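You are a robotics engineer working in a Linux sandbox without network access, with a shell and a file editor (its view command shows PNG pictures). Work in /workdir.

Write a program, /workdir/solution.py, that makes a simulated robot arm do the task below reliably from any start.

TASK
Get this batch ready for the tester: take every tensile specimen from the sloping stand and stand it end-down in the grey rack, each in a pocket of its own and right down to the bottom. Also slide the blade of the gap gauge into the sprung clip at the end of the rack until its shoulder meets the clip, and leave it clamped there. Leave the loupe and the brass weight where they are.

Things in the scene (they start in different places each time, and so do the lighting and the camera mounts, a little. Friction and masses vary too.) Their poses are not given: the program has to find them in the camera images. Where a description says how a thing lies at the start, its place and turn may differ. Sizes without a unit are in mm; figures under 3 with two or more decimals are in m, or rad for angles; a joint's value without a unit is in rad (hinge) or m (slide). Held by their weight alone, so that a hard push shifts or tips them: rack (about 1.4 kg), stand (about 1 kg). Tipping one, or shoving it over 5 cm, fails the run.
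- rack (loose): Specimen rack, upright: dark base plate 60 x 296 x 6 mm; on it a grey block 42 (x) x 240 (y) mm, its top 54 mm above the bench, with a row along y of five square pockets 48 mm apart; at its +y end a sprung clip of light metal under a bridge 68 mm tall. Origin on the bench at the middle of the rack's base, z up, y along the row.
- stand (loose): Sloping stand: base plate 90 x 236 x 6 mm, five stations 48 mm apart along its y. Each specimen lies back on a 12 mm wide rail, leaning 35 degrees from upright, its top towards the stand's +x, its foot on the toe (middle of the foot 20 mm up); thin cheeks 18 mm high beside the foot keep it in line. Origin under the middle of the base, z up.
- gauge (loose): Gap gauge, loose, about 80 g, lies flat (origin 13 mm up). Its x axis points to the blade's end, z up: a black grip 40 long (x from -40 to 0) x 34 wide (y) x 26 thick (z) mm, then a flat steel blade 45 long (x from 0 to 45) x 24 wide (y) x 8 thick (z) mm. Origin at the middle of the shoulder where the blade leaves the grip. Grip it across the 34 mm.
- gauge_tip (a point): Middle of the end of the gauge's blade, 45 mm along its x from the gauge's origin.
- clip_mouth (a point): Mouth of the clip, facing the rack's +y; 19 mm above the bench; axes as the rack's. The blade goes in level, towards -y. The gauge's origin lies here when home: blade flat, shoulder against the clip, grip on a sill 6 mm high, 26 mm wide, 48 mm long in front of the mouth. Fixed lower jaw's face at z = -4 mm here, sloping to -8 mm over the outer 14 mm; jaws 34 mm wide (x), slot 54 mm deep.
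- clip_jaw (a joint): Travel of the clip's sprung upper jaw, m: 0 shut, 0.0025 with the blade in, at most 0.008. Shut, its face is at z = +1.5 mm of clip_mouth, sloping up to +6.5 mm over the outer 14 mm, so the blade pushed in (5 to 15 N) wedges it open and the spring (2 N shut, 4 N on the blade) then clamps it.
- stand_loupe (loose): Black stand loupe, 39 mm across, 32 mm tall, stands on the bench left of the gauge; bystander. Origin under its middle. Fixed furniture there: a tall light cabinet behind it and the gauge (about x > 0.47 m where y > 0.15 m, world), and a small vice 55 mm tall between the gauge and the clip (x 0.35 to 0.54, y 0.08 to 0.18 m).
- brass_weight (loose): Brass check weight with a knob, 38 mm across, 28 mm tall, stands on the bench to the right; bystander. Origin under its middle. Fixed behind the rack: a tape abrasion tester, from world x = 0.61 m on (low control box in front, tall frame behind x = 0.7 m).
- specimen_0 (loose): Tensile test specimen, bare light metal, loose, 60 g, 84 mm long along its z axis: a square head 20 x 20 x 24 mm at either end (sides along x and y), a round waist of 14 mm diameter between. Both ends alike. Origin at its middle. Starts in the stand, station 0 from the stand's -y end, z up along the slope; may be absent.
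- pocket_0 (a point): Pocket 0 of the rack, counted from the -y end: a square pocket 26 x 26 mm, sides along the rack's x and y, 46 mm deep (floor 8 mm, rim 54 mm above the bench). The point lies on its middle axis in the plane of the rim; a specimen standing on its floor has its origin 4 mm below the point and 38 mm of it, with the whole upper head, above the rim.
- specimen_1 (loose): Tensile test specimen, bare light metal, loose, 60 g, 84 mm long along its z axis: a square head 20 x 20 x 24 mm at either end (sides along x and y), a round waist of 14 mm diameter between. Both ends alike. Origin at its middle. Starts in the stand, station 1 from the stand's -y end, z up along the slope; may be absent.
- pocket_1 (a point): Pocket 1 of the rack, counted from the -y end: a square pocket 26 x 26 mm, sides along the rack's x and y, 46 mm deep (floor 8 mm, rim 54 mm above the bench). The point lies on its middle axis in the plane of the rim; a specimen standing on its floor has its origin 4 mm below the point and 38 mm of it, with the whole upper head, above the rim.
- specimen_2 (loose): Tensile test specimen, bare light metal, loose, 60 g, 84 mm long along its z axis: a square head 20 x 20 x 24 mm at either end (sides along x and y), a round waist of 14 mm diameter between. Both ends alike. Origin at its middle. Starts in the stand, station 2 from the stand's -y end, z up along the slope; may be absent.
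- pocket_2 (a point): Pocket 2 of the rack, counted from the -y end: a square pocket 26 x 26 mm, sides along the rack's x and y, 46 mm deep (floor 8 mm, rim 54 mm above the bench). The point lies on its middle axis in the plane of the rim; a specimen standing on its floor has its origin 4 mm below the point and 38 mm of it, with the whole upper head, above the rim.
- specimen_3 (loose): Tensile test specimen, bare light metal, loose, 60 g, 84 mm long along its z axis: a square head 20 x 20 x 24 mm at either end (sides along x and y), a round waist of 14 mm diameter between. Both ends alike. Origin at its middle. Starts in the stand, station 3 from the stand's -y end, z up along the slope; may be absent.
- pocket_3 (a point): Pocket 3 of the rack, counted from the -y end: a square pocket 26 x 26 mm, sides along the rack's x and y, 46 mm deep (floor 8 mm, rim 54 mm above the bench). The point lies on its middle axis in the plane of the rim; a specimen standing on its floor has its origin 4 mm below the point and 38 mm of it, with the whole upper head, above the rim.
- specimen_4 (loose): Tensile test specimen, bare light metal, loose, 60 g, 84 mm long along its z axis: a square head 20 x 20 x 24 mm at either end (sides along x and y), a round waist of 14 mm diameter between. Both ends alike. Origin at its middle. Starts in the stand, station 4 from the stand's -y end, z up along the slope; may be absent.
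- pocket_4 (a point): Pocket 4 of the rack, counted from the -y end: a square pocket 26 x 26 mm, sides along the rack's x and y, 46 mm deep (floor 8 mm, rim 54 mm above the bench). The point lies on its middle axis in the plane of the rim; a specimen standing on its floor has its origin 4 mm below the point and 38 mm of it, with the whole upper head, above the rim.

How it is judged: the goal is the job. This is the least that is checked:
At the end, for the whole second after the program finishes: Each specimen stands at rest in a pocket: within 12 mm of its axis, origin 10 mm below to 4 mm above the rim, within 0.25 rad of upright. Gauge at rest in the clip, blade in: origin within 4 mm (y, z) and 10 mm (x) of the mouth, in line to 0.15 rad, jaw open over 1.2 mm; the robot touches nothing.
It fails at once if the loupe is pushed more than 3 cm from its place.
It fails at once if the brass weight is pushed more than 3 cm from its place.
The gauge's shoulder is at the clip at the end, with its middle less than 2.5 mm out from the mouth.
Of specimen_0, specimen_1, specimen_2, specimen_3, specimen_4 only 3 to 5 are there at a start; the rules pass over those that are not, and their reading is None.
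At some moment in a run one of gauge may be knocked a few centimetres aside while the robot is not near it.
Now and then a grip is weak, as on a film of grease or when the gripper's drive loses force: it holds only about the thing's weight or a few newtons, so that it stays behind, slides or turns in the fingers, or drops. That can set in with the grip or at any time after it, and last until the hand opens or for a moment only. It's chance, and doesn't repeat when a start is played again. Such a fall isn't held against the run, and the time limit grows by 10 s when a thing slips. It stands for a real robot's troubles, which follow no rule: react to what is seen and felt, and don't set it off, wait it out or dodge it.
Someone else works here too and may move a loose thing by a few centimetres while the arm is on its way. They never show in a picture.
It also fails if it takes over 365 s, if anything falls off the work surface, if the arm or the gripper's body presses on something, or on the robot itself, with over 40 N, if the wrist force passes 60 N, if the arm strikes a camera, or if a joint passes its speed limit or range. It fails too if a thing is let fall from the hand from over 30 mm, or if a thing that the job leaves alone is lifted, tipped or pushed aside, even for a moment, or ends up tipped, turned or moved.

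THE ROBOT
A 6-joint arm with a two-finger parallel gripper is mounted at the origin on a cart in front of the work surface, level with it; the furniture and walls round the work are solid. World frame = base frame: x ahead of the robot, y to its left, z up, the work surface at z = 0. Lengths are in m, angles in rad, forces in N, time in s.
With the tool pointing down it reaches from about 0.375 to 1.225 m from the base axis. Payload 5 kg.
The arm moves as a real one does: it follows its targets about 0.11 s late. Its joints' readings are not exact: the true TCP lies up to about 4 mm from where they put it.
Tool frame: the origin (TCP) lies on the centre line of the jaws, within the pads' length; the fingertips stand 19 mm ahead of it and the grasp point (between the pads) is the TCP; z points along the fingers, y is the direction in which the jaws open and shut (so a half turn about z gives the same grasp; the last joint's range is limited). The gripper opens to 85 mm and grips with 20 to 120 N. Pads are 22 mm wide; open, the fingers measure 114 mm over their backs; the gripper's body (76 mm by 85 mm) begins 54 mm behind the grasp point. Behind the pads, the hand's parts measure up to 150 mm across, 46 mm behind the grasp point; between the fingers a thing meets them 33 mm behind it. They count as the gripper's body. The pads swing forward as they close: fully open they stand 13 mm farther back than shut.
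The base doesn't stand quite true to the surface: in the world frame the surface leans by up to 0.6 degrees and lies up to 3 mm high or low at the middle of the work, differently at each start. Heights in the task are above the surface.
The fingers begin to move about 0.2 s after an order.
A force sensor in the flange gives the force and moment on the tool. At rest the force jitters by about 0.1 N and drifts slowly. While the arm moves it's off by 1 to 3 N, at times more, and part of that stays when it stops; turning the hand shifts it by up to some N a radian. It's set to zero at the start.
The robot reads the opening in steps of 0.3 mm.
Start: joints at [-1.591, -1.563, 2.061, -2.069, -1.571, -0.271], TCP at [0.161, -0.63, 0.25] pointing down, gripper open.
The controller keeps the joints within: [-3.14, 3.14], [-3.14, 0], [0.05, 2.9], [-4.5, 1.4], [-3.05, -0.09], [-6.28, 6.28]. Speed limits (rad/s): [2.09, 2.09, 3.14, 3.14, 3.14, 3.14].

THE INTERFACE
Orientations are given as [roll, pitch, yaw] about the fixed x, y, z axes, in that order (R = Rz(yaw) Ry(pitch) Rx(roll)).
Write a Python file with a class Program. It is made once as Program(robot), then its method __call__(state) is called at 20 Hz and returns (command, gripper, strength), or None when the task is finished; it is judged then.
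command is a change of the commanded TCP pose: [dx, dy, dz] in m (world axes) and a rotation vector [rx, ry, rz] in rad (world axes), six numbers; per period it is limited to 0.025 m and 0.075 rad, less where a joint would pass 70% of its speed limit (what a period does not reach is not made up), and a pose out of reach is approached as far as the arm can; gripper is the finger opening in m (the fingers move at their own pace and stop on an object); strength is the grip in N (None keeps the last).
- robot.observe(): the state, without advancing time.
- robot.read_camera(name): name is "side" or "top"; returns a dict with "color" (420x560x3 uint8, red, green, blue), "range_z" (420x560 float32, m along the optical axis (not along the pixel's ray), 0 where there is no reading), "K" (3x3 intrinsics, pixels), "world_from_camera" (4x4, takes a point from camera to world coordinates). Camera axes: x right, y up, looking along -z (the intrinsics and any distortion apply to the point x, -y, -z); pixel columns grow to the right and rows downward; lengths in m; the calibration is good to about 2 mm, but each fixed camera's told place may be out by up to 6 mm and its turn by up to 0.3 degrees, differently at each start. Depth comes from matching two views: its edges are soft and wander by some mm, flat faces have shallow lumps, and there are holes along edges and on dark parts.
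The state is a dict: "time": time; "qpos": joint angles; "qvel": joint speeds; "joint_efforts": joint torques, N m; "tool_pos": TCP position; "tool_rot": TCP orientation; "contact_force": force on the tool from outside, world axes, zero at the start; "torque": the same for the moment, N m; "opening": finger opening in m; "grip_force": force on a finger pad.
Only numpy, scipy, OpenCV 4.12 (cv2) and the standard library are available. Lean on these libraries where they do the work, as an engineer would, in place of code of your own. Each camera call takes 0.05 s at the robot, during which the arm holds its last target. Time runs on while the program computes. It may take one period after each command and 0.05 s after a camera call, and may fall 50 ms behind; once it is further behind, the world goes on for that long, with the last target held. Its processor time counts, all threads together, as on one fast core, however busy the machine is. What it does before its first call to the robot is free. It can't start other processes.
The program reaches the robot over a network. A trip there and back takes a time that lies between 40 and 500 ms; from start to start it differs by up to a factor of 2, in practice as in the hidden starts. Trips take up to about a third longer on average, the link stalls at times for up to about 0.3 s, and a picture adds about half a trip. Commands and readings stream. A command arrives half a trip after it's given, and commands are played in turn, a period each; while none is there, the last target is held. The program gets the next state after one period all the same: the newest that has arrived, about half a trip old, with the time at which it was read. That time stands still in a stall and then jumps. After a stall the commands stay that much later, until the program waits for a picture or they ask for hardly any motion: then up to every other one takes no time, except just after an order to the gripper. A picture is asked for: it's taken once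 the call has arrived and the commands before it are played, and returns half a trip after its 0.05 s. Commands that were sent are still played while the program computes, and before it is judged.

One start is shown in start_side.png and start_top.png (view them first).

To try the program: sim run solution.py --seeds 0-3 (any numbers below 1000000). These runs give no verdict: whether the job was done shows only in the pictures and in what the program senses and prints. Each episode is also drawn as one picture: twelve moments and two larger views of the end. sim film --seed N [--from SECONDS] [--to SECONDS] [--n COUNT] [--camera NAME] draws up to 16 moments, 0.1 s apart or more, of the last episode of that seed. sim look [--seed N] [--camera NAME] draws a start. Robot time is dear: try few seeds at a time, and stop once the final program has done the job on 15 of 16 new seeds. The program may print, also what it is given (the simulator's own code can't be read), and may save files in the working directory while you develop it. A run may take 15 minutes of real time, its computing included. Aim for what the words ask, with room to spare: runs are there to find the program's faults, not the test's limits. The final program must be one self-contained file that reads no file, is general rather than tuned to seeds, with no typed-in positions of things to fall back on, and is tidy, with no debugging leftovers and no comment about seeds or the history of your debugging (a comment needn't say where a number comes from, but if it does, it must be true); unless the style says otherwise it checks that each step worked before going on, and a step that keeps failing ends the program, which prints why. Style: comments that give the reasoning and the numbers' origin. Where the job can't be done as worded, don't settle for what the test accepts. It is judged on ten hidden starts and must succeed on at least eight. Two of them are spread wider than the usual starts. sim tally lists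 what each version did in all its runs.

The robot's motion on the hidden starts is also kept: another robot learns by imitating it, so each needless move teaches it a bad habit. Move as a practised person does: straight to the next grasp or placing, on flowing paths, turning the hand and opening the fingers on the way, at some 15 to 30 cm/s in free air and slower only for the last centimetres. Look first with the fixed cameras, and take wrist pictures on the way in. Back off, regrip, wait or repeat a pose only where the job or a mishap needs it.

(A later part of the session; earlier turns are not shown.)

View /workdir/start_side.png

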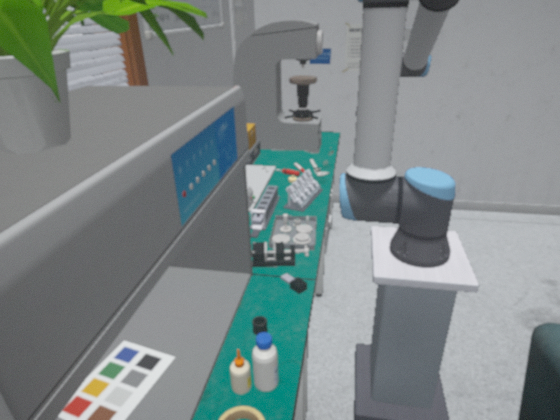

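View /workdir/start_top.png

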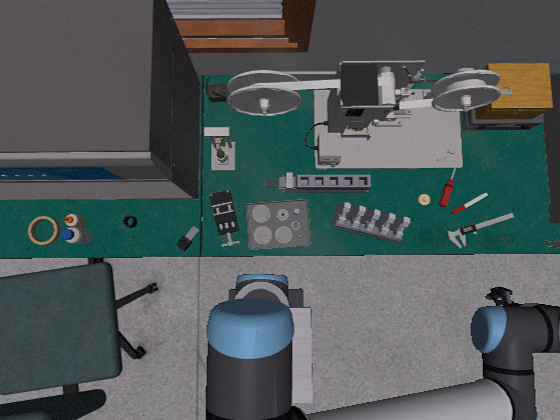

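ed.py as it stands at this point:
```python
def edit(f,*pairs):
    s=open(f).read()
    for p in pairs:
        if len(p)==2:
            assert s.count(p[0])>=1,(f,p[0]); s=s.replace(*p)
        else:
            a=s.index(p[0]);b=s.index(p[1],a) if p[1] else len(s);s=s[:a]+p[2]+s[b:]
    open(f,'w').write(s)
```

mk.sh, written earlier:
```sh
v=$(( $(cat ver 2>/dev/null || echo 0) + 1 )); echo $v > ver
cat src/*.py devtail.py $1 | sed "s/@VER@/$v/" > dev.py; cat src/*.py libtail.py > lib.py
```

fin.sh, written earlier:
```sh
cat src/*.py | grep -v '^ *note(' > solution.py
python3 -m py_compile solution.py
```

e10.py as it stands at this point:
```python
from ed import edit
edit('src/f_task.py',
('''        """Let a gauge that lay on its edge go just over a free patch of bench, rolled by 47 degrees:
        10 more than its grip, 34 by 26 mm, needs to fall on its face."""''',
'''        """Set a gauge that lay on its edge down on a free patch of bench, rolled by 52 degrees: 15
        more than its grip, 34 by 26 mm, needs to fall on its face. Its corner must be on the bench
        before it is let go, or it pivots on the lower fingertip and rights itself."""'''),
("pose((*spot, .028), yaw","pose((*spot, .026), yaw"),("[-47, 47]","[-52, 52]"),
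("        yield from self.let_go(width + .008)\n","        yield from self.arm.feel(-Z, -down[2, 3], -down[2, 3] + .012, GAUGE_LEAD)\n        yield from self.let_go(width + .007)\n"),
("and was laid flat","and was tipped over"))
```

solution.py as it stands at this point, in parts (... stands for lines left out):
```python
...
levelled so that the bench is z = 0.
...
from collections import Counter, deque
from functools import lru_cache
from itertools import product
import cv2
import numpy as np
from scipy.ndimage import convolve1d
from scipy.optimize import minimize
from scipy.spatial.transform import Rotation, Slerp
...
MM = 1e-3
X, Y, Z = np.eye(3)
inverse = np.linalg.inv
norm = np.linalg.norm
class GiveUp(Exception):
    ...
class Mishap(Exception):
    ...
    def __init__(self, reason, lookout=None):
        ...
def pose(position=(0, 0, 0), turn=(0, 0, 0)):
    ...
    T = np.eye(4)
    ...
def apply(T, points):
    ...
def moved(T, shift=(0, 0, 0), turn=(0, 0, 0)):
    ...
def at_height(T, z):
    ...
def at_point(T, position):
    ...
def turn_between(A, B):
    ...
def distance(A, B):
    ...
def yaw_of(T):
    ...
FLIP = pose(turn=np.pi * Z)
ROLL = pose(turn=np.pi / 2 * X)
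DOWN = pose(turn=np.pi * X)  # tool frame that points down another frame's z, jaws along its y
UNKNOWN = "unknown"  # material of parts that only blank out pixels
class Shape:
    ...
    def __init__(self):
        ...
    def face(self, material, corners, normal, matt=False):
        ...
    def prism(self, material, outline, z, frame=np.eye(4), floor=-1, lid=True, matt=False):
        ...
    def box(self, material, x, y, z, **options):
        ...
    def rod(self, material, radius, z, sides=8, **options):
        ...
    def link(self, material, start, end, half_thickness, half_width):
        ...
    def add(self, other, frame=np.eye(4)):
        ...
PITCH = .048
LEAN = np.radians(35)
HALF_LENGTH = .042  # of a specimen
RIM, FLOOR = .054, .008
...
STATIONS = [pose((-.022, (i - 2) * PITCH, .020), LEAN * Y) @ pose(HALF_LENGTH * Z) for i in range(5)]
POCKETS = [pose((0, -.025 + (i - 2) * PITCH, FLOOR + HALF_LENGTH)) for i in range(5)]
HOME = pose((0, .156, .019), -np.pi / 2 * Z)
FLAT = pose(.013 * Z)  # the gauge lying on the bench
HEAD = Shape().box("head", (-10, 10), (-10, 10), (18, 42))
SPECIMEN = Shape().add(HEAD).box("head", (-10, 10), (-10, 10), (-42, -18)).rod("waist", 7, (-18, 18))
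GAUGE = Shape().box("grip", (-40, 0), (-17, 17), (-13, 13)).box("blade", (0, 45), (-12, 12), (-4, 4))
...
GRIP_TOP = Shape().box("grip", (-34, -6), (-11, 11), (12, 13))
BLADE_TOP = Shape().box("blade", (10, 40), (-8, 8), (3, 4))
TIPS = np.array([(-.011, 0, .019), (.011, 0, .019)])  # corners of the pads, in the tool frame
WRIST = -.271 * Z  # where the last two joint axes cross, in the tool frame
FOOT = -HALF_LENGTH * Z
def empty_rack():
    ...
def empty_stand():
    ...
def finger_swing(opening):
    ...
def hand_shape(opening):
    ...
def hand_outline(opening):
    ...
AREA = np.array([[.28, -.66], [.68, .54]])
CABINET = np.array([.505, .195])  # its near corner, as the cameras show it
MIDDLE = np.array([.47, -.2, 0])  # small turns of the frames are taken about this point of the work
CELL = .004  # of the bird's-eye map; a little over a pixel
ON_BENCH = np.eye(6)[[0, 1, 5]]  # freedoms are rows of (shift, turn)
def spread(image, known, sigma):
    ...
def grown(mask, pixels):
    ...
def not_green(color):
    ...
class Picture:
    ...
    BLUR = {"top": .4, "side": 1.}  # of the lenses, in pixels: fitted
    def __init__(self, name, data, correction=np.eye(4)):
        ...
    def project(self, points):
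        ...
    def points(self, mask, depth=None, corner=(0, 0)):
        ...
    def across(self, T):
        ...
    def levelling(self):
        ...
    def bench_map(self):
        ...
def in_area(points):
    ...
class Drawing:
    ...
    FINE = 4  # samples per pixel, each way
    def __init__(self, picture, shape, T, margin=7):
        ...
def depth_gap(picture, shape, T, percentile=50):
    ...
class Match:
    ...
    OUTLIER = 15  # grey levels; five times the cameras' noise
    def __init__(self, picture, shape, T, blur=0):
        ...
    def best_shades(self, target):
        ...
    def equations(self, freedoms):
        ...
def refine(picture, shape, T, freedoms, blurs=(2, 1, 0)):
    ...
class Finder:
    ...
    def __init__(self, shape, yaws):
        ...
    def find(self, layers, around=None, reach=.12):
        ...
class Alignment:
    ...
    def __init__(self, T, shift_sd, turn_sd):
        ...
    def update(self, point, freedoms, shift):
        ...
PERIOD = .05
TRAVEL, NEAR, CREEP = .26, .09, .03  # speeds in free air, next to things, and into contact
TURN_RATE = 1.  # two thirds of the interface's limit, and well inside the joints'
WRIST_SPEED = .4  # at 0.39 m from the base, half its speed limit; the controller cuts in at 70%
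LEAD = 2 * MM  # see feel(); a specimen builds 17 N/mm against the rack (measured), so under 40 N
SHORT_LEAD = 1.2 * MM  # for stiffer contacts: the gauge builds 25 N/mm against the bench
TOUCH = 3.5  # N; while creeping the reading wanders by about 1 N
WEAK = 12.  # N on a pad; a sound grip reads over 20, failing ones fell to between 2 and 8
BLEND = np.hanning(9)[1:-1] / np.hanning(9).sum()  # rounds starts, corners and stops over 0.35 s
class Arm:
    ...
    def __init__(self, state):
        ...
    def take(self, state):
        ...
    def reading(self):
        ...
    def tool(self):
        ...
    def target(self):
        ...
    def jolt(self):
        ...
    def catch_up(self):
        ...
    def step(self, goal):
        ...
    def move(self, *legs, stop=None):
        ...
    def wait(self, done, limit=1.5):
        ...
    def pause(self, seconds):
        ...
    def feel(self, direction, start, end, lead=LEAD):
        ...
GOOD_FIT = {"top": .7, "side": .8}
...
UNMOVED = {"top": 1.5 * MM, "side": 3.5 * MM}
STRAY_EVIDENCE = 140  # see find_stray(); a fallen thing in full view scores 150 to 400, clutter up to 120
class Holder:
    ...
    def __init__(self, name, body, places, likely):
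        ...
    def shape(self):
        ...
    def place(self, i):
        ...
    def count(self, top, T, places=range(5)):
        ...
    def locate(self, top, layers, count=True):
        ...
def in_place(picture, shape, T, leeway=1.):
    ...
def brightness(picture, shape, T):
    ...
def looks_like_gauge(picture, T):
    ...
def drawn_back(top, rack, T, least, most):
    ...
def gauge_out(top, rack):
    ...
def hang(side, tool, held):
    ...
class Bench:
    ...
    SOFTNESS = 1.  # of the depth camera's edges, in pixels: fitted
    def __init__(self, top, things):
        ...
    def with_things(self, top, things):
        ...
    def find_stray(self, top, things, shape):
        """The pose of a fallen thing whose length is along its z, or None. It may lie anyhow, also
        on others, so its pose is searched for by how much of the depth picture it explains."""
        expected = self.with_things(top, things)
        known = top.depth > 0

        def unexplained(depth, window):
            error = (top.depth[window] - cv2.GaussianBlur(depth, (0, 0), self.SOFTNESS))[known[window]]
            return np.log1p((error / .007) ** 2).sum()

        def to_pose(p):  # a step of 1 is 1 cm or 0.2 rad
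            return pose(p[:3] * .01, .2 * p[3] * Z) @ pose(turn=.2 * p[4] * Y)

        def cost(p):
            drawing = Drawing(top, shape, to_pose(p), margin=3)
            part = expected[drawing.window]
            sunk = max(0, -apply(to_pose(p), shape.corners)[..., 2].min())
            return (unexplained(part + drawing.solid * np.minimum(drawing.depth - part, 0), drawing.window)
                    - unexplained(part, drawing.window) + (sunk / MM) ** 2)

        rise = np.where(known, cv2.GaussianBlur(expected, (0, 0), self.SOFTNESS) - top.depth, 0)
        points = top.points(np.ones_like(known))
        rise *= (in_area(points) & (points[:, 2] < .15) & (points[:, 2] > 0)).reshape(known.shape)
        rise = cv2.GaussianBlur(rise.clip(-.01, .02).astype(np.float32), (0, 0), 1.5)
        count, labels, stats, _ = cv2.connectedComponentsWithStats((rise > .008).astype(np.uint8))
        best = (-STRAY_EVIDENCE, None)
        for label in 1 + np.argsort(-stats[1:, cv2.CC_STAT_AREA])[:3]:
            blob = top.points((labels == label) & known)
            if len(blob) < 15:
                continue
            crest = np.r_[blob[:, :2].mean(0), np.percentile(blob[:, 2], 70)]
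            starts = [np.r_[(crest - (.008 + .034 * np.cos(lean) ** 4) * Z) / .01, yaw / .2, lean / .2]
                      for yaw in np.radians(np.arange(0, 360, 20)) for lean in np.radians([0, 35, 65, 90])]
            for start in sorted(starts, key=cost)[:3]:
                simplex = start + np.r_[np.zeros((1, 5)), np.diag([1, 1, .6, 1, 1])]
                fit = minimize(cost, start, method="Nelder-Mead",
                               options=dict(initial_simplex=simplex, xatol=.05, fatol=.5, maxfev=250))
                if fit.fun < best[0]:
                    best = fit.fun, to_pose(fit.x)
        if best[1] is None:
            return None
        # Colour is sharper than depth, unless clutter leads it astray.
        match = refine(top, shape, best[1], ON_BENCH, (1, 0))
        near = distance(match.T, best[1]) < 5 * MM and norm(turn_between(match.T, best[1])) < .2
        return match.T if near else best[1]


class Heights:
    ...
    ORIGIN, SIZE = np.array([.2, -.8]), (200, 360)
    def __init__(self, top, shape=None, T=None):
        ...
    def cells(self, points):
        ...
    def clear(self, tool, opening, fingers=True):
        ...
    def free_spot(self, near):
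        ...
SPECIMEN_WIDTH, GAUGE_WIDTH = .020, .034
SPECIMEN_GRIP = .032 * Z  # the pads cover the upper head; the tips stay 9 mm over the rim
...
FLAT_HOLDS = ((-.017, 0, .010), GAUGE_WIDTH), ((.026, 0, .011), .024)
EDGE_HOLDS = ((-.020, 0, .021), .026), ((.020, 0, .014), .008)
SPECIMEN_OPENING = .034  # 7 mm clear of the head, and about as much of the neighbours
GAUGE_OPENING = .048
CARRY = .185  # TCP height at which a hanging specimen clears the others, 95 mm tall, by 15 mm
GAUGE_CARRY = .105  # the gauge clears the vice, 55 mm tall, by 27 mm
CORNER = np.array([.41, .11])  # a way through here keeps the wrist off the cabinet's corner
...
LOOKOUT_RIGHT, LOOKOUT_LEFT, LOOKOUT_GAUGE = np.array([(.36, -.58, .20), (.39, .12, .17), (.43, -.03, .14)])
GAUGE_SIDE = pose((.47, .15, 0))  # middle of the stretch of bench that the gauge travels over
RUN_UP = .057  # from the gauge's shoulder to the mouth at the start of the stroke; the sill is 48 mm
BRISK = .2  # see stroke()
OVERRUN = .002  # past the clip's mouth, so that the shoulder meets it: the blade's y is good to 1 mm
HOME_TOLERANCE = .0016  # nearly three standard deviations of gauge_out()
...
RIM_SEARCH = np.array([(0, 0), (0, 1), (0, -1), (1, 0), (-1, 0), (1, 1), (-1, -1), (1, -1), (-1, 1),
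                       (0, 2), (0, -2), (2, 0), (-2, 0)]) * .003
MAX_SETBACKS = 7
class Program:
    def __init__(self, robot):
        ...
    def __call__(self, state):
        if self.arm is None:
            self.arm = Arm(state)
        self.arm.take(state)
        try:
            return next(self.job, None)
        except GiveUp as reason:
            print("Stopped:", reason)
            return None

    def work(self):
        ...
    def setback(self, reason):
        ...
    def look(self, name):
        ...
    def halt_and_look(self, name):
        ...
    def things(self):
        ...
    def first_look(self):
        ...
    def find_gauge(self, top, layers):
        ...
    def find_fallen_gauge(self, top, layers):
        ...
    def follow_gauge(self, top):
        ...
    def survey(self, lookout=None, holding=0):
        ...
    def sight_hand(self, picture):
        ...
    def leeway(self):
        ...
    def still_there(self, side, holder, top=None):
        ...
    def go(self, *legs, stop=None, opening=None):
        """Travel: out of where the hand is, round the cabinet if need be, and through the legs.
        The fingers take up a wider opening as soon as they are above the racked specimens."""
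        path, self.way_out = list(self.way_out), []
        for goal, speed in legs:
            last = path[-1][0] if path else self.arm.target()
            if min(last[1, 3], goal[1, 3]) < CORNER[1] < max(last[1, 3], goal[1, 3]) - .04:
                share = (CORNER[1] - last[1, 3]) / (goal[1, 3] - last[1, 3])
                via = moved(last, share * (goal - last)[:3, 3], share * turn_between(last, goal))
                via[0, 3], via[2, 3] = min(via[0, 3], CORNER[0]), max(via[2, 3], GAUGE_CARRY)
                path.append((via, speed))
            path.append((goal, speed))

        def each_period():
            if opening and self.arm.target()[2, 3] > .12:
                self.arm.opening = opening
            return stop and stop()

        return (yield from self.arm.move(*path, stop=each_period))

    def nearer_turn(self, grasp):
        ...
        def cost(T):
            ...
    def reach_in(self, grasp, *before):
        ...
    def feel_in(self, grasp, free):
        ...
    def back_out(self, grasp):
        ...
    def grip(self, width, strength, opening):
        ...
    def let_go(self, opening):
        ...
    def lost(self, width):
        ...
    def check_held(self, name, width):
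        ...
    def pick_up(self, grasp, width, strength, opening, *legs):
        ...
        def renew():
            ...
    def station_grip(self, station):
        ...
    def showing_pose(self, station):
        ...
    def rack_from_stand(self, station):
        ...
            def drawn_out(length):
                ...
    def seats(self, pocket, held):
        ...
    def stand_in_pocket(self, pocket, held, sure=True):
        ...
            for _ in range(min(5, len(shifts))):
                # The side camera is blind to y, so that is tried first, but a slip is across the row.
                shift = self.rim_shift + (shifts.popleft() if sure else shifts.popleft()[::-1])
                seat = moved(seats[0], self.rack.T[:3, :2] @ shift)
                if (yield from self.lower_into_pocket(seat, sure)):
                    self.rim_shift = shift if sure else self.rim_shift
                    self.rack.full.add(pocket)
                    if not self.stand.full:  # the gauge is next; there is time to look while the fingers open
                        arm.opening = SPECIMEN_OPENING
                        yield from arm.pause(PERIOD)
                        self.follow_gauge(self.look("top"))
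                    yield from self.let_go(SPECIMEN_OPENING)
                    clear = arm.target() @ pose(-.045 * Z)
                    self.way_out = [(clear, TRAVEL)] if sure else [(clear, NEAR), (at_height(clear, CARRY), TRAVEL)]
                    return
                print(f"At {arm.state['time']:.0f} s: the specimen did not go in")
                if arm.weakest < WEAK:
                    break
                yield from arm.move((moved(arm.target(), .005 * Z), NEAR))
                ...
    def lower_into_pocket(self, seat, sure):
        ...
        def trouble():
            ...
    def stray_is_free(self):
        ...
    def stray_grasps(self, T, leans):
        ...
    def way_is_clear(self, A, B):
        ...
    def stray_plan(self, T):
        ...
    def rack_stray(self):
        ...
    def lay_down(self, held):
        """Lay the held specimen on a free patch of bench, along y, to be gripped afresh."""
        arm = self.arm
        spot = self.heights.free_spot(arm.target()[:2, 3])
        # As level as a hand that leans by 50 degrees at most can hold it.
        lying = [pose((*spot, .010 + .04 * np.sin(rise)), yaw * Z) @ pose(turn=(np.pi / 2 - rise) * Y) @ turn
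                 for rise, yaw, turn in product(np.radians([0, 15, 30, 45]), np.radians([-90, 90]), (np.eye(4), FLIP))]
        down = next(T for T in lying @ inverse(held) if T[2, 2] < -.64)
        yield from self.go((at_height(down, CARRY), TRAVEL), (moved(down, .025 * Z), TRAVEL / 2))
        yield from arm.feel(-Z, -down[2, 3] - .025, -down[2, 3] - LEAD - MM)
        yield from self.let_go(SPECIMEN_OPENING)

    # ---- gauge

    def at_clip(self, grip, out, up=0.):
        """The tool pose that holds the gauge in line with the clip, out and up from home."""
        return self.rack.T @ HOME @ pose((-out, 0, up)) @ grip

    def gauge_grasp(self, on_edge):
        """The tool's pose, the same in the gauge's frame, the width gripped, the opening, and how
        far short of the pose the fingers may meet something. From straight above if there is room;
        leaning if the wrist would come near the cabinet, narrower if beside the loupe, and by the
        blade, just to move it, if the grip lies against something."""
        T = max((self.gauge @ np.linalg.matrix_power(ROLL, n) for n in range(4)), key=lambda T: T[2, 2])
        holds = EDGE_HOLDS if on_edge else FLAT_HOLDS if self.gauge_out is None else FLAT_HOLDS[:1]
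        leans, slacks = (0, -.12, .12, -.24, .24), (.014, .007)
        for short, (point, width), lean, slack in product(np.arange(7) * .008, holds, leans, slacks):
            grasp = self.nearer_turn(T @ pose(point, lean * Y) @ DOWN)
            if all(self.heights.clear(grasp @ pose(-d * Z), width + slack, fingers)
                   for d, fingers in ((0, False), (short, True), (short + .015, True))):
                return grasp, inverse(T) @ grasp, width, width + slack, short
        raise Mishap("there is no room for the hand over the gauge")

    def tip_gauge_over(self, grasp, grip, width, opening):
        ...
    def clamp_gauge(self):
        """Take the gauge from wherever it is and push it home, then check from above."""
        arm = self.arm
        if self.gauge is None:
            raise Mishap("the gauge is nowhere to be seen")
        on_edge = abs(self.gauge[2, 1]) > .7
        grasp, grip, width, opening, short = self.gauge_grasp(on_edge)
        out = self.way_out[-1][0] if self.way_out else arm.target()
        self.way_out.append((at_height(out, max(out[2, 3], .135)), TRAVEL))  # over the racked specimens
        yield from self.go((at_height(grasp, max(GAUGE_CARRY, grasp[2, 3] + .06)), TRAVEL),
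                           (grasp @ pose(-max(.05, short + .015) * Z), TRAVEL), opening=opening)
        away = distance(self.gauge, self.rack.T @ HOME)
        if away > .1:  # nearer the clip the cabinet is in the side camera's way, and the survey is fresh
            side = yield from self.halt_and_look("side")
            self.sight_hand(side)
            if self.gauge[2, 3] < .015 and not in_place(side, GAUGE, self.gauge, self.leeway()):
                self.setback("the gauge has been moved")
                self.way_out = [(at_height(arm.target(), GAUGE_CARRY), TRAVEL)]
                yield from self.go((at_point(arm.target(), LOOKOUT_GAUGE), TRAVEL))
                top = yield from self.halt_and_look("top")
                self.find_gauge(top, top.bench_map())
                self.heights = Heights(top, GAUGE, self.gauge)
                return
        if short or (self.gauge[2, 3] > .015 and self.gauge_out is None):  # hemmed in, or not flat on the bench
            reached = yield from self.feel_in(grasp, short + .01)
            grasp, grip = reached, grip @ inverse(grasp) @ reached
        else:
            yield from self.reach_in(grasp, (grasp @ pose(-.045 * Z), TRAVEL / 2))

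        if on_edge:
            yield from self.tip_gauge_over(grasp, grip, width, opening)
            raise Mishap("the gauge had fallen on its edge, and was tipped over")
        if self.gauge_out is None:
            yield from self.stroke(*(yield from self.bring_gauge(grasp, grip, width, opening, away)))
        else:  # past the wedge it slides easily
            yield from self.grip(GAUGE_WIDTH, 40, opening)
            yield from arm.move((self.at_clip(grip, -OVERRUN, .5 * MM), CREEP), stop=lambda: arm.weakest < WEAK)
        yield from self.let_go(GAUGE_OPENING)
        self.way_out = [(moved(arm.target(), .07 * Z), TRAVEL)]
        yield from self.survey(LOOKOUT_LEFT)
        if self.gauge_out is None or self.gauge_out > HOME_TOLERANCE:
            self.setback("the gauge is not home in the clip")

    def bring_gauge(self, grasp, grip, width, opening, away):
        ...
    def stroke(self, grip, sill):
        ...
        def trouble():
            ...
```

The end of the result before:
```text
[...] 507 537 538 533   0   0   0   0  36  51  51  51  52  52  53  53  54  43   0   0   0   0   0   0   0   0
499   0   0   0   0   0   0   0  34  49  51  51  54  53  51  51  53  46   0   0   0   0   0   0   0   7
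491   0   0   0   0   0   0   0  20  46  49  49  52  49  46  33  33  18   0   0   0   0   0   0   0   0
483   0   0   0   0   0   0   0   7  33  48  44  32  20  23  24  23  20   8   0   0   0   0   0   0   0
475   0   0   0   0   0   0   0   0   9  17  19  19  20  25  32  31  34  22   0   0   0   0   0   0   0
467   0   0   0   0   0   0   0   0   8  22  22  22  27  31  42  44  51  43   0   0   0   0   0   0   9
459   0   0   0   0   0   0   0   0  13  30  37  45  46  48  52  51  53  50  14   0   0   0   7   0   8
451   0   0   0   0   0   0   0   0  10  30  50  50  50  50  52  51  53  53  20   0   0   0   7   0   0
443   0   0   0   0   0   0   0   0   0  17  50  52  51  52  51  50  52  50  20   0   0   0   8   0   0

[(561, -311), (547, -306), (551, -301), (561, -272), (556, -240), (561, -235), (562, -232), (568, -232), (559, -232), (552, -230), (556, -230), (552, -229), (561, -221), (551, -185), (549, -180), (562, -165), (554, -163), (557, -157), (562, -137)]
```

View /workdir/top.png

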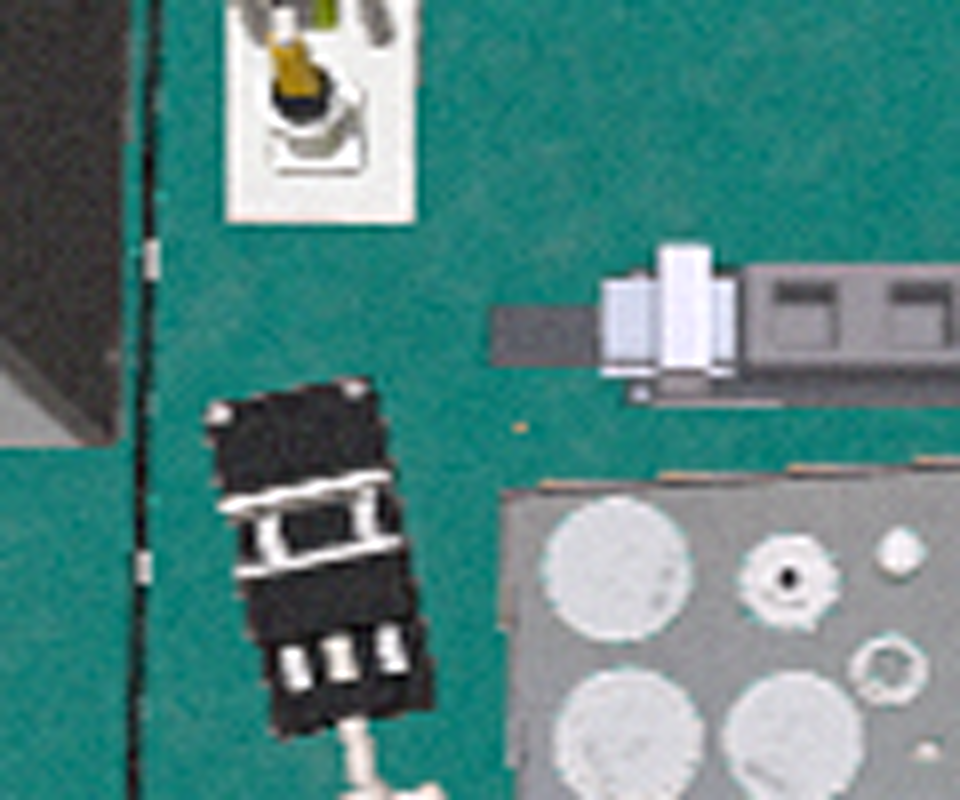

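```bash
cd /workdir; export OMP_NUM_THREADS=1; cat > e14.py <<'E'
from ed import edit
edit('src/f_task.py',
('''            if min(last[1, 3], goal[1, 3]) < CORNER[1] < max(last[1, 3], goal[1, 3]) - .04:
                share = (CORNER[1] - last[1, 3]) / (goal[1, 3] - last[1, 3])
''','''            right, left = sorted((last[1, 3], goal[1, 3]))
            if right < CORNER[1] + .03 and left > CORNER[1] + .07:
                share = np.clip((CORNER[1] - last[1, 3]) / (goal[1, 3] - last[1, 3]), 0, 1)
'''),
("                    if not self.stand.full:  # the gauge is next; there","                    yield from self.let_go(SPECIMEN_OPENING)\n                    clear =",
'''                    if not self.stand.full and self.gauge_out is None:  # the gauge is next
                        self.follow_gauge(self.look("top"))
                        yield from self.make_room_at_clip()
'''),
("    def gauge_grasp(self, on_edge):",'''    def make_room_at_clip(self):
        """If the rack stands so far left that the vice or the cabinet leave the hand no room in
        front of the clip, slide it along by the specimen that is still held in its pocket: by as
        little as will do, and 4 cm at most, as 5 cm would fail the job."""
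        arm = self.arm
        grips = [pose(FLAT_HOLDS[0][0]) @ DOWN]
        if self.at_clip(grips[0], RUN_UP)[1, 3] < .04:  # well short of the vice, which begins at 0.08
            return
        if self.gauge is not None and (plan := self.gauge_grasp()):
            grips.append(plan[1])
        # 12 mm more, for the end of the gauge's grip, which stands that far behind the pads.
        slide = next((slide for slide in np.arange(9) * .005 if all(
            self.heights.clear(self.at_clip(grip, RUN_UP + .012 - slide), GAUGE_WIDTH) for grip in grips)), .04)
        if slide:
            print(f"At {arm.state['time']:.0f} s: sliding the rack by {slide / MM:.0f} mm to make room at the clip")
            along, here = -self.rack.T[:3, 1], arm.target()
            arm.strength = 60  # the rack's drag of 4 N, 6 cm below the pads, would pry a light grip open
            # The pocket's play is taken up first, and given back at the end.
            yield from arm.move((moved(here, (slide + .003) * along), CREEP), (moved(here, slide * along), CREEP / 2))
            self.rack.T = moved(self.rack.T, slide * along)

    def gauge_on_edge(self):
        return abs(self.gauge[2, 1]) > .7

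    def gauge_grasp(self):'''),
("if the grip lies against something.\"\"\"","if the grip lies against something. None if there is no room.\"\"\""),
("EDGE_HOLDS if on_edge else","EDGE_HOLDS if self.gauge_on_edge() else"),
('''        raise Mishap("there is no room for the hand over the gauge")
''','''        return None
'''),
('''        on_edge = abs(self.gauge[2, 1]) > .7
        grasp, grip, width, opening, short = self.gauge_grasp(on_edge)
''','''        if not (plan := self.gauge_grasp()):
            raise Mishap("there is no room for the hand over the gauge")
        grasp, grip, width, opening, short = plan
'''),
("        if on_edge:\n            yield from self.tip","        if self.gauge_on_edge():\n            yield from self.tip"),
)
E
python3 e14.py; sh fin.sh; sh mk.sh; awk 'length>120{print NR": "$0}' solution.py; cat > t11.py <<'E'
from lib import *
import glob
for f in ['0961_20','9228_15','2580_18','0436_13','3413_8']:
    L,P=load(f);p=pic(P[0]);r=[r for r in P[1:] if r[1]=='top'][0];p.T=r[3];H=Heights(p);out=[]
    for lean in (0,-.24,.24):
      g=pose(FLAT_HOLDS[0][0],lean*Y)@DOWN
      for x in (.535,.555,.575):
        ys=[y for y in np.arange(-.2,-.06,.005) if H.clear(pose((x,y,0))@HOME@pose((-RUN_UP-.012,0,0))@g,GAUGE_WIDTH)]
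        out.append('%d..%d'%(ys[0]*1e3,ys[-1]*1e3) if ys else None)
    print(f,r[6]['rack'][:2,3]*1e3,out)
E
python3 t11.py; sim run dev.py --seeds 203 2>&1 | cut -c1-200
```

```text
0961_20 [ 561.6 -137.1] ['-200..-149', '-200..-139', '-200..-79', '-200..-159', '-200..-154', '-200..-154', '-200..-149', '-200..-144', '-200..-59']
9228_15 [ 556.7 -156.9] ['-200..-154', '-200..-149', '-200..-84', '-200..-159', '-200..-159', '-200..-159', '-200..-154', '-200..-154', '-200..-59']
2580_18 [ 562.5 -164.7] ['-200..-159', '-200..-159', '-200..-154', '-200..-175', '-200..-175', '-200..-169', '-200..-164', '-200..-159', '-200..-64']
0436_13 [ 559.4 -231.6] ['-200..-159', '-200..-154', '-200..-94', '-200..-169', '-200..-169', '-200..-169', '-200..-164', '-200..-154', '-200..-64']
3413_8 [ 553.7 -163. ] ['-200..-154', '-200..-149', '-200..-89', '-200..-164', '-200..-164', '-200..-164', '-200..-154', '-200..-154', '-200..-59']
seed 203: stopped at 71.61 s: the program stopped with an error, or used up its computing time (71.61 s, 2.8 s of it while the program computed)
  peaks (forces smoothed over 0.04 s; joint_speed as a share of its limit): {'wrist_N': 44.35, 'joint_speed': 0.28}; upsets: ['rack was moved 23 mm at 8.4 s', 'gauge knocked at 24.2 s']
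  printed:
    Traceback (most recent call last):
      File "/workdir/dev.py", line 1623, in __call__
        c=Base.__call__(s,st);s.log.append((DEV['tag'],st,s.arm.commanded))
      File "/workdir/dev.py", line 896, in __call__
        return next(self.job, None)
      File "/workdir/dev.py", line 910, in work
        yield from self.rack_from_stand(min(self.stand.full))
      File "/workdir/dev.py", line 1220, in rack_from_stand
        yield from self.stand_in_pocket(pocket, inverse(grip))
      File "/workdir/dev.py", line 1243, in stand_in_pocket
        side = yield from self.halt_and_look("side")
               ^^^^^^^^^^^^^^^^^^^^^^^^^^^^^^^^^^^^^
      File "/workdir/dev.py", line 939, in halt_and_look
        picture = self.look(name)
      File "/workdir/dev.py", line 933, in look
        data = self.robot.read_camera(name)
      File "/workdir/dev.py", line 1619, in read_camera
        pickle.dump((s.log,s.pics[-1:]),s.f);s.log=[];s.f.flush()
        ~~~~~~~~~~~^^^^^^^^^^^^^^^^^^^^^^^^^
    OSError: [Errno 27] File too large
    /workdir/logs/r0961_21.pkl
    0.2 locate stand [ 412.51 -387.49] -0.062 0.243 1.000 {1, 2, 3, 4}
    0.2 locate rack [ 561.61 -137.15] 0.008 0.187 1.000 set()
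    0.2 gauge [431.72 387.04] 0.477 0.242 1.000 2.036
    At 9 s: the specimen did not go in
    At 11 s: the specimen did not go in
    At 12 s: the specimen did not go in
    At 14 s: the specimen did not go in
    At 15 s: the specimen did not go in
    At 17 s: the specimen's foot is 9 mm off in the hand
    At 20 s: the specimen did not go in
    At 22 s: the specimen did not go in
    23.5 locate rack [ 550.52 -117.19] 0.008 0.263 0.700 set()
    25.2 locate rack [ 550.42 -117.13] 0.007 0.254 0.757 set()
    At 28 s: the specimen did not go in
    29.2 locate rack [ 550.44 -117.11] 0.008 0.295 0.592 set()
    37.6 locate rack [ 550.29 -116.93] 0.005 0.269 1.000 {0}
    41.7 locate rack [ 550.57 -117.16] 0.008 0.242 0.446 {0}
    46.5 locate rack [ 550.73 -117.08] 0.008 0.299 1.000 {0, 1}
    50.6 locate rack [ 550.88 -117.12] 0.005 0.271 0.400 {0, 1}
    55.5 locate rack [ 550.56 -117.01] 0.009 0.316 0.960 {0, 1, 2}
    59.5 locate rack [ 550.79 -116.48] 0.006 0.346 0.416 {0, 1, 2}
    At 61 s: the specimen did not go in
    61.9 locate rack [ 550.51 -116.63] 0.009 0.321 0.465 {0, 1, 2}
    At 63 s: the specimen did not go in
    63.9 locate rack [ 550.82 -115.97] 0.006 0.327 0.470 {0, 1, 2}
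    At 65 s: the specimen did not go in
    66.0 locate rack [ 550.8  -115.99] 0.006 0.324 0.468 {0, 1, 2}
    At 67 s: the specimen did not go in
    68.0 locate rack [ 550.8  -115.87] 0.006 0.327 0.453 {0, 1, 2}
    At 69 s: the specimen did not go in
    70.1 locate rack [ 550.99 -116.  ] 0.008 0.293 0.474 {0, 1, 2}
seed 203 drawn, picture: /workdir/pics/film_69_203.png
1 run
```

```bash
cd /workdir; export OMP_NUM_THREADS=1; grep -vE " gap |TAG" logs/r0961_21.txt | cut -c1-100 | head -120; cat > t12.py <<'E'
from lib import *
import pickle
P=[];L=[];h=open('logs/r0961_21.pkl','rb')
try:
    while 1: a,b=pickle.load(h);L+=a;P+=b
except Exception: pass
F=np.array([s['contact_force'] for _,s,_ in L]);t=np.array([s['time'] for _,s,_ in L]);p=np.array([s['tool_pos'] for _,s,_ in L])*1e3
from scipy.signal import find_peaks
for i in find_peaks(F[:,2],prominence=9,distance=20)[0]: print('%.1f'%t[i],p[i],F[i]-F[i-15])
for i in find_peaks(-p[:,2],prominence=20,distance=20)[0]: print('low %.1f'%t[i],p[i])
ims=[]
for tt in (.3,8,10,34,41):
    r=min((r for r in P if r[1]=='side'),key=lambda r:abs(r[4]['time']-tt));q=pic(r)
    if tt<1: q.T=[r for r in P[2:] if r[1]=='side'][0][3]
    R=r[6]['rack'] if tt>1 else P[3][6]['rack']
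    rk=Holder("rack", empty_rack(), POCKETS, r[6]['rf']);ims.append(show(Match(q,rk.shape(),R),6))
sheet(ims)
E
python3 t12.py
```

View /workdir/top.png

```text
0.2 locate stand [ 412.51 -387.49] -0.062 0.243 1.000 {1, 2, 3, 4}
0.2 locate rack [ 561.61 -137.15] 0.008 0.187 1.000 set()
0.2 gauge [431.72 387.04] 0.477 0.242 1.000 2.036
0.2    gauge shades 25.976 146.442
0.2 register [-6.65 -2.21  3.33] 0.341
0.2 register [ 1.08 -0.68  1.64] 0.366
0.2 register [3.68 0.45 0.36] 0.254
3.4 hand top [-0.33  4.62 -1.61] 0.451 0.350
3.9 hand side [-1.72  0.8  -2.69] 0.342 0.902
3.9    in_place [-0.94  0.23 -0.7 ] 0.338 1.000
3.9    in_place [-1.59 -0.34 -0.04] 0.324 0.732
5.5 gripped 19.584 25.735
7.7 hand side [-1.82 -0.94  1.45] 0.292 0.784
7.7    in_place [-1.61 -0.38  0.01] 0.349 0.708
7.7    hang 6.917 5.032 4 2
At 9 s: the specimen did not go in
9.8    in_place [-2.06 -1.72  2.24] 0.682 0.735
At 11 s: the specimen did not go in
11.4    in_place [-1.02 -1.38  2.06] 0.690 0.707
At 12 s: the specimen did not go in
13.0    in_place [-0.89 -1.33  2.02] 0.685 0.716
At 14 s: the specimen did not go in
14.6    in_place [-1.96 -1.51  1.9 ] 0.689 0.742
At 15 s: the specimen did not go in
16.2    in_place [-1.34 -1.73  2.54] 0.702 0.749
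17.5 hand side [-0.9  -0.15 -0.11] 0.295 0.788
17.5    in_place [-0.6  -1.36  2.19] 0.721 0.706
17.5    hang 11.124 7.250 6 4
At 17 s: the specimen's foot is 9 mm off in the hand
At 20 s: the specimen did not go in
20.7    in_place [-1.56 -1.68  2.38] 0.706 0.730
At 22 s: the specimen did not go in
23.1    in_place [-2.69 -1.7   1.94] 0.689 0.731
23.5 locate rack [ 550.52 -117.19] 0.008 0.263 0.700 set()
23.5    in_place [-4.21 -0.51 -0.78] 0.348 0.771
24.9 hand side [0.49 0.09 0.03] 0.271 0.666
24.9    in_place [-4.36 -0.69 -0.52] 0.351 0.761
25.2 locate rack [ 550.42 -117.13] 0.007 0.254 0.757 set()
25.2    hang 5.521 5.417 0 2
At 28 s: the specimen did not go in
28.9    in_place [-4.31 -0.51 -0.81] 0.379 0.759
29.2 locate rack [ 550.44 -117.11] 0.008 0.295 0.592 set()
37.2 hand side [ 1.14  0.29 -0.35] 0.346 0.858
37.2    in_place [-0.84  0.26 -0.73] 0.319 1.000
37.2    in_place [-4.3  -0.66 -0.56] 0.374 0.757
37.6 locate rack [ 550.29 -116.93] 0.005 0.269 1.000 {0}
39.0 gripped 19.584 18.844
41.4 hand side [-1.33 -0.5   0.54] 0.337 0.781
41.4    in_place [-4.33 -0.66 -0.56] 0.345 0.750
41.7 locate rack [ 550.57 -117.16] 0.008 0.242 0.446 {0}
41.7    hang 10.871 2.982 6 8
46.2 hand side [ 1.22  0.47 -0.77] 0.461 0.855
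46.2    in_place [-1.14  0.21 -0.68] 0.285 1.000
46.2    in_place [-4.02 -0.64 -0.47] 0.393 0.780
46.5 locate rack [ 550.73 -117.08] 0.008 0.299 1.000 {0, 1}
48.0 gripped 19.584 25.612
50.3 hand side [-0.34 -0.25  0.43] 0.406 0.693
50.3    in_place [-3.95 -0.74 -0.27] 0.331 0.737
50.6 locate rack [ 550.88 -117.12] 0.005 0.271 0.400 {0, 1}
50.6    hang 9.037 7.871 2 8
55.1 hand side [ 0.87  0.27 -0.35] 0.347 0.850
55.1    in_place [-0.97  0.03 -0.26] 0.290 1.000
55.1    in_place [-4.11 -0.67 -0.45] 0.377 0.787
55.5 locate rack [ 550.56 -117.01] 0.009 0.316 0.960 {0, 1, 2}
57.0 gripped 19.584 25.566
59.2 hand side [-0.8  -0.48  0.68] 0.309 0.636
59.2    in_place [-3.62 -0.64 -0.31] 0.329 0.755
59.5 locate rack [ 550.79 -116.48] 0.006 0.346 0.416 {0, 1, 2}
59.5    hang 11.714 3.859 8 4
At 61 s: the specimen did not go in
61.6    in_place [-3.63 -0.6  -0.38] 0.346 0.725
61.9 locate rack [ 550.51 -116.63] 0.009 0.321 0.465 {0, 1, 2}
At 63 s: the specimen did not go in
63.6    in_place [-3.63 -0.43 -0.69] 0.317 0.733
63.9 locate rack [ 550.82 -115.97] 0.006 0.327 0.470 {0, 1, 2}
At 65 s: the specimen did not go in
65.7    in_place [-3.59 -0.42 -0.69] 0.350 0.754
66.0 locate rack [ 550.8  -115.99] 0.006 0.324 0.468 {0, 1, 2}
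At 67 s: the specimen did not go in
67.7    in_place [-3.52 -0.41 -0.68] 0.321 0.732
68.0 locate rack [ 550.8  -115.87] 0.006 0.327 0.453 {0, 1, 2}
At 69 s: the specimen did not go in
69.8    in_place [-3.8  -0.46 -0.7 ] 0.338 0.705
70.1 locate rack [ 550.99 -116.  ] 0.008 0.293 0.474 {0, 1, 2}
9.1 [ 565.5 -262.4  130.9] [-1.9 -0.  13.8]
10.7 [ 565.4 -259.3  130.8] [-1.1  1.2 12.9]
12.3 [ 565.5 -265.3  130.9] [-1.7  2.6 15.6]
13.9 [ 568.4 -262.3  130.9] [-2.1  0.9 15.4]
15.5 [ 562.4 -262.4  130.8] [-1.4  1.9 15.9]
20.0 [ 566.6 -262.5  131.2] [-2.3  1.6 20.8]
22.5 [ 569.5 -262.4  131.2] [-1.4  2.2 19.3]
28.2 [ 555.2 -242.5  129. ] [-0.9  2.1 16.9]
44.4 [ 555.8 -195.3   87.8] [-7.3  6.1 43.2]
60.9 [553.9 -98.3 129.9] [-3.3  1.2 15.2]
62.8 [553.7 -95.3 130.2] [-3.   1.2 15.3]
65.0 [ 553.9 -101.4  129.9] [-4.   1.4 19.6]
67.0 [557.1 -98.4 130.1] [-5.2  1.2 23.5]
69.1 [550.8 -98.3 129.7] [-2.5  0.5 16.1]
low 5.5 [ 431.1 -440.4   84.9]
low 10.7 [ 565.4 -259.3  130.8]
low 20.0 [ 566.6 -262.5  131.2]
low 34.9 [ 557.6 -242.1   88.8]
low 39.0 [ 434.6 -392.5   84. ]
low 44.8 [ 554.2 -194.2   85.7]
low 48.0 [ 437.7 -344.5   84. ]
low 53.4 [ 553.4 -146.2   85.6]
low 56.9 [ 440.4 -296.5   83.8]
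```

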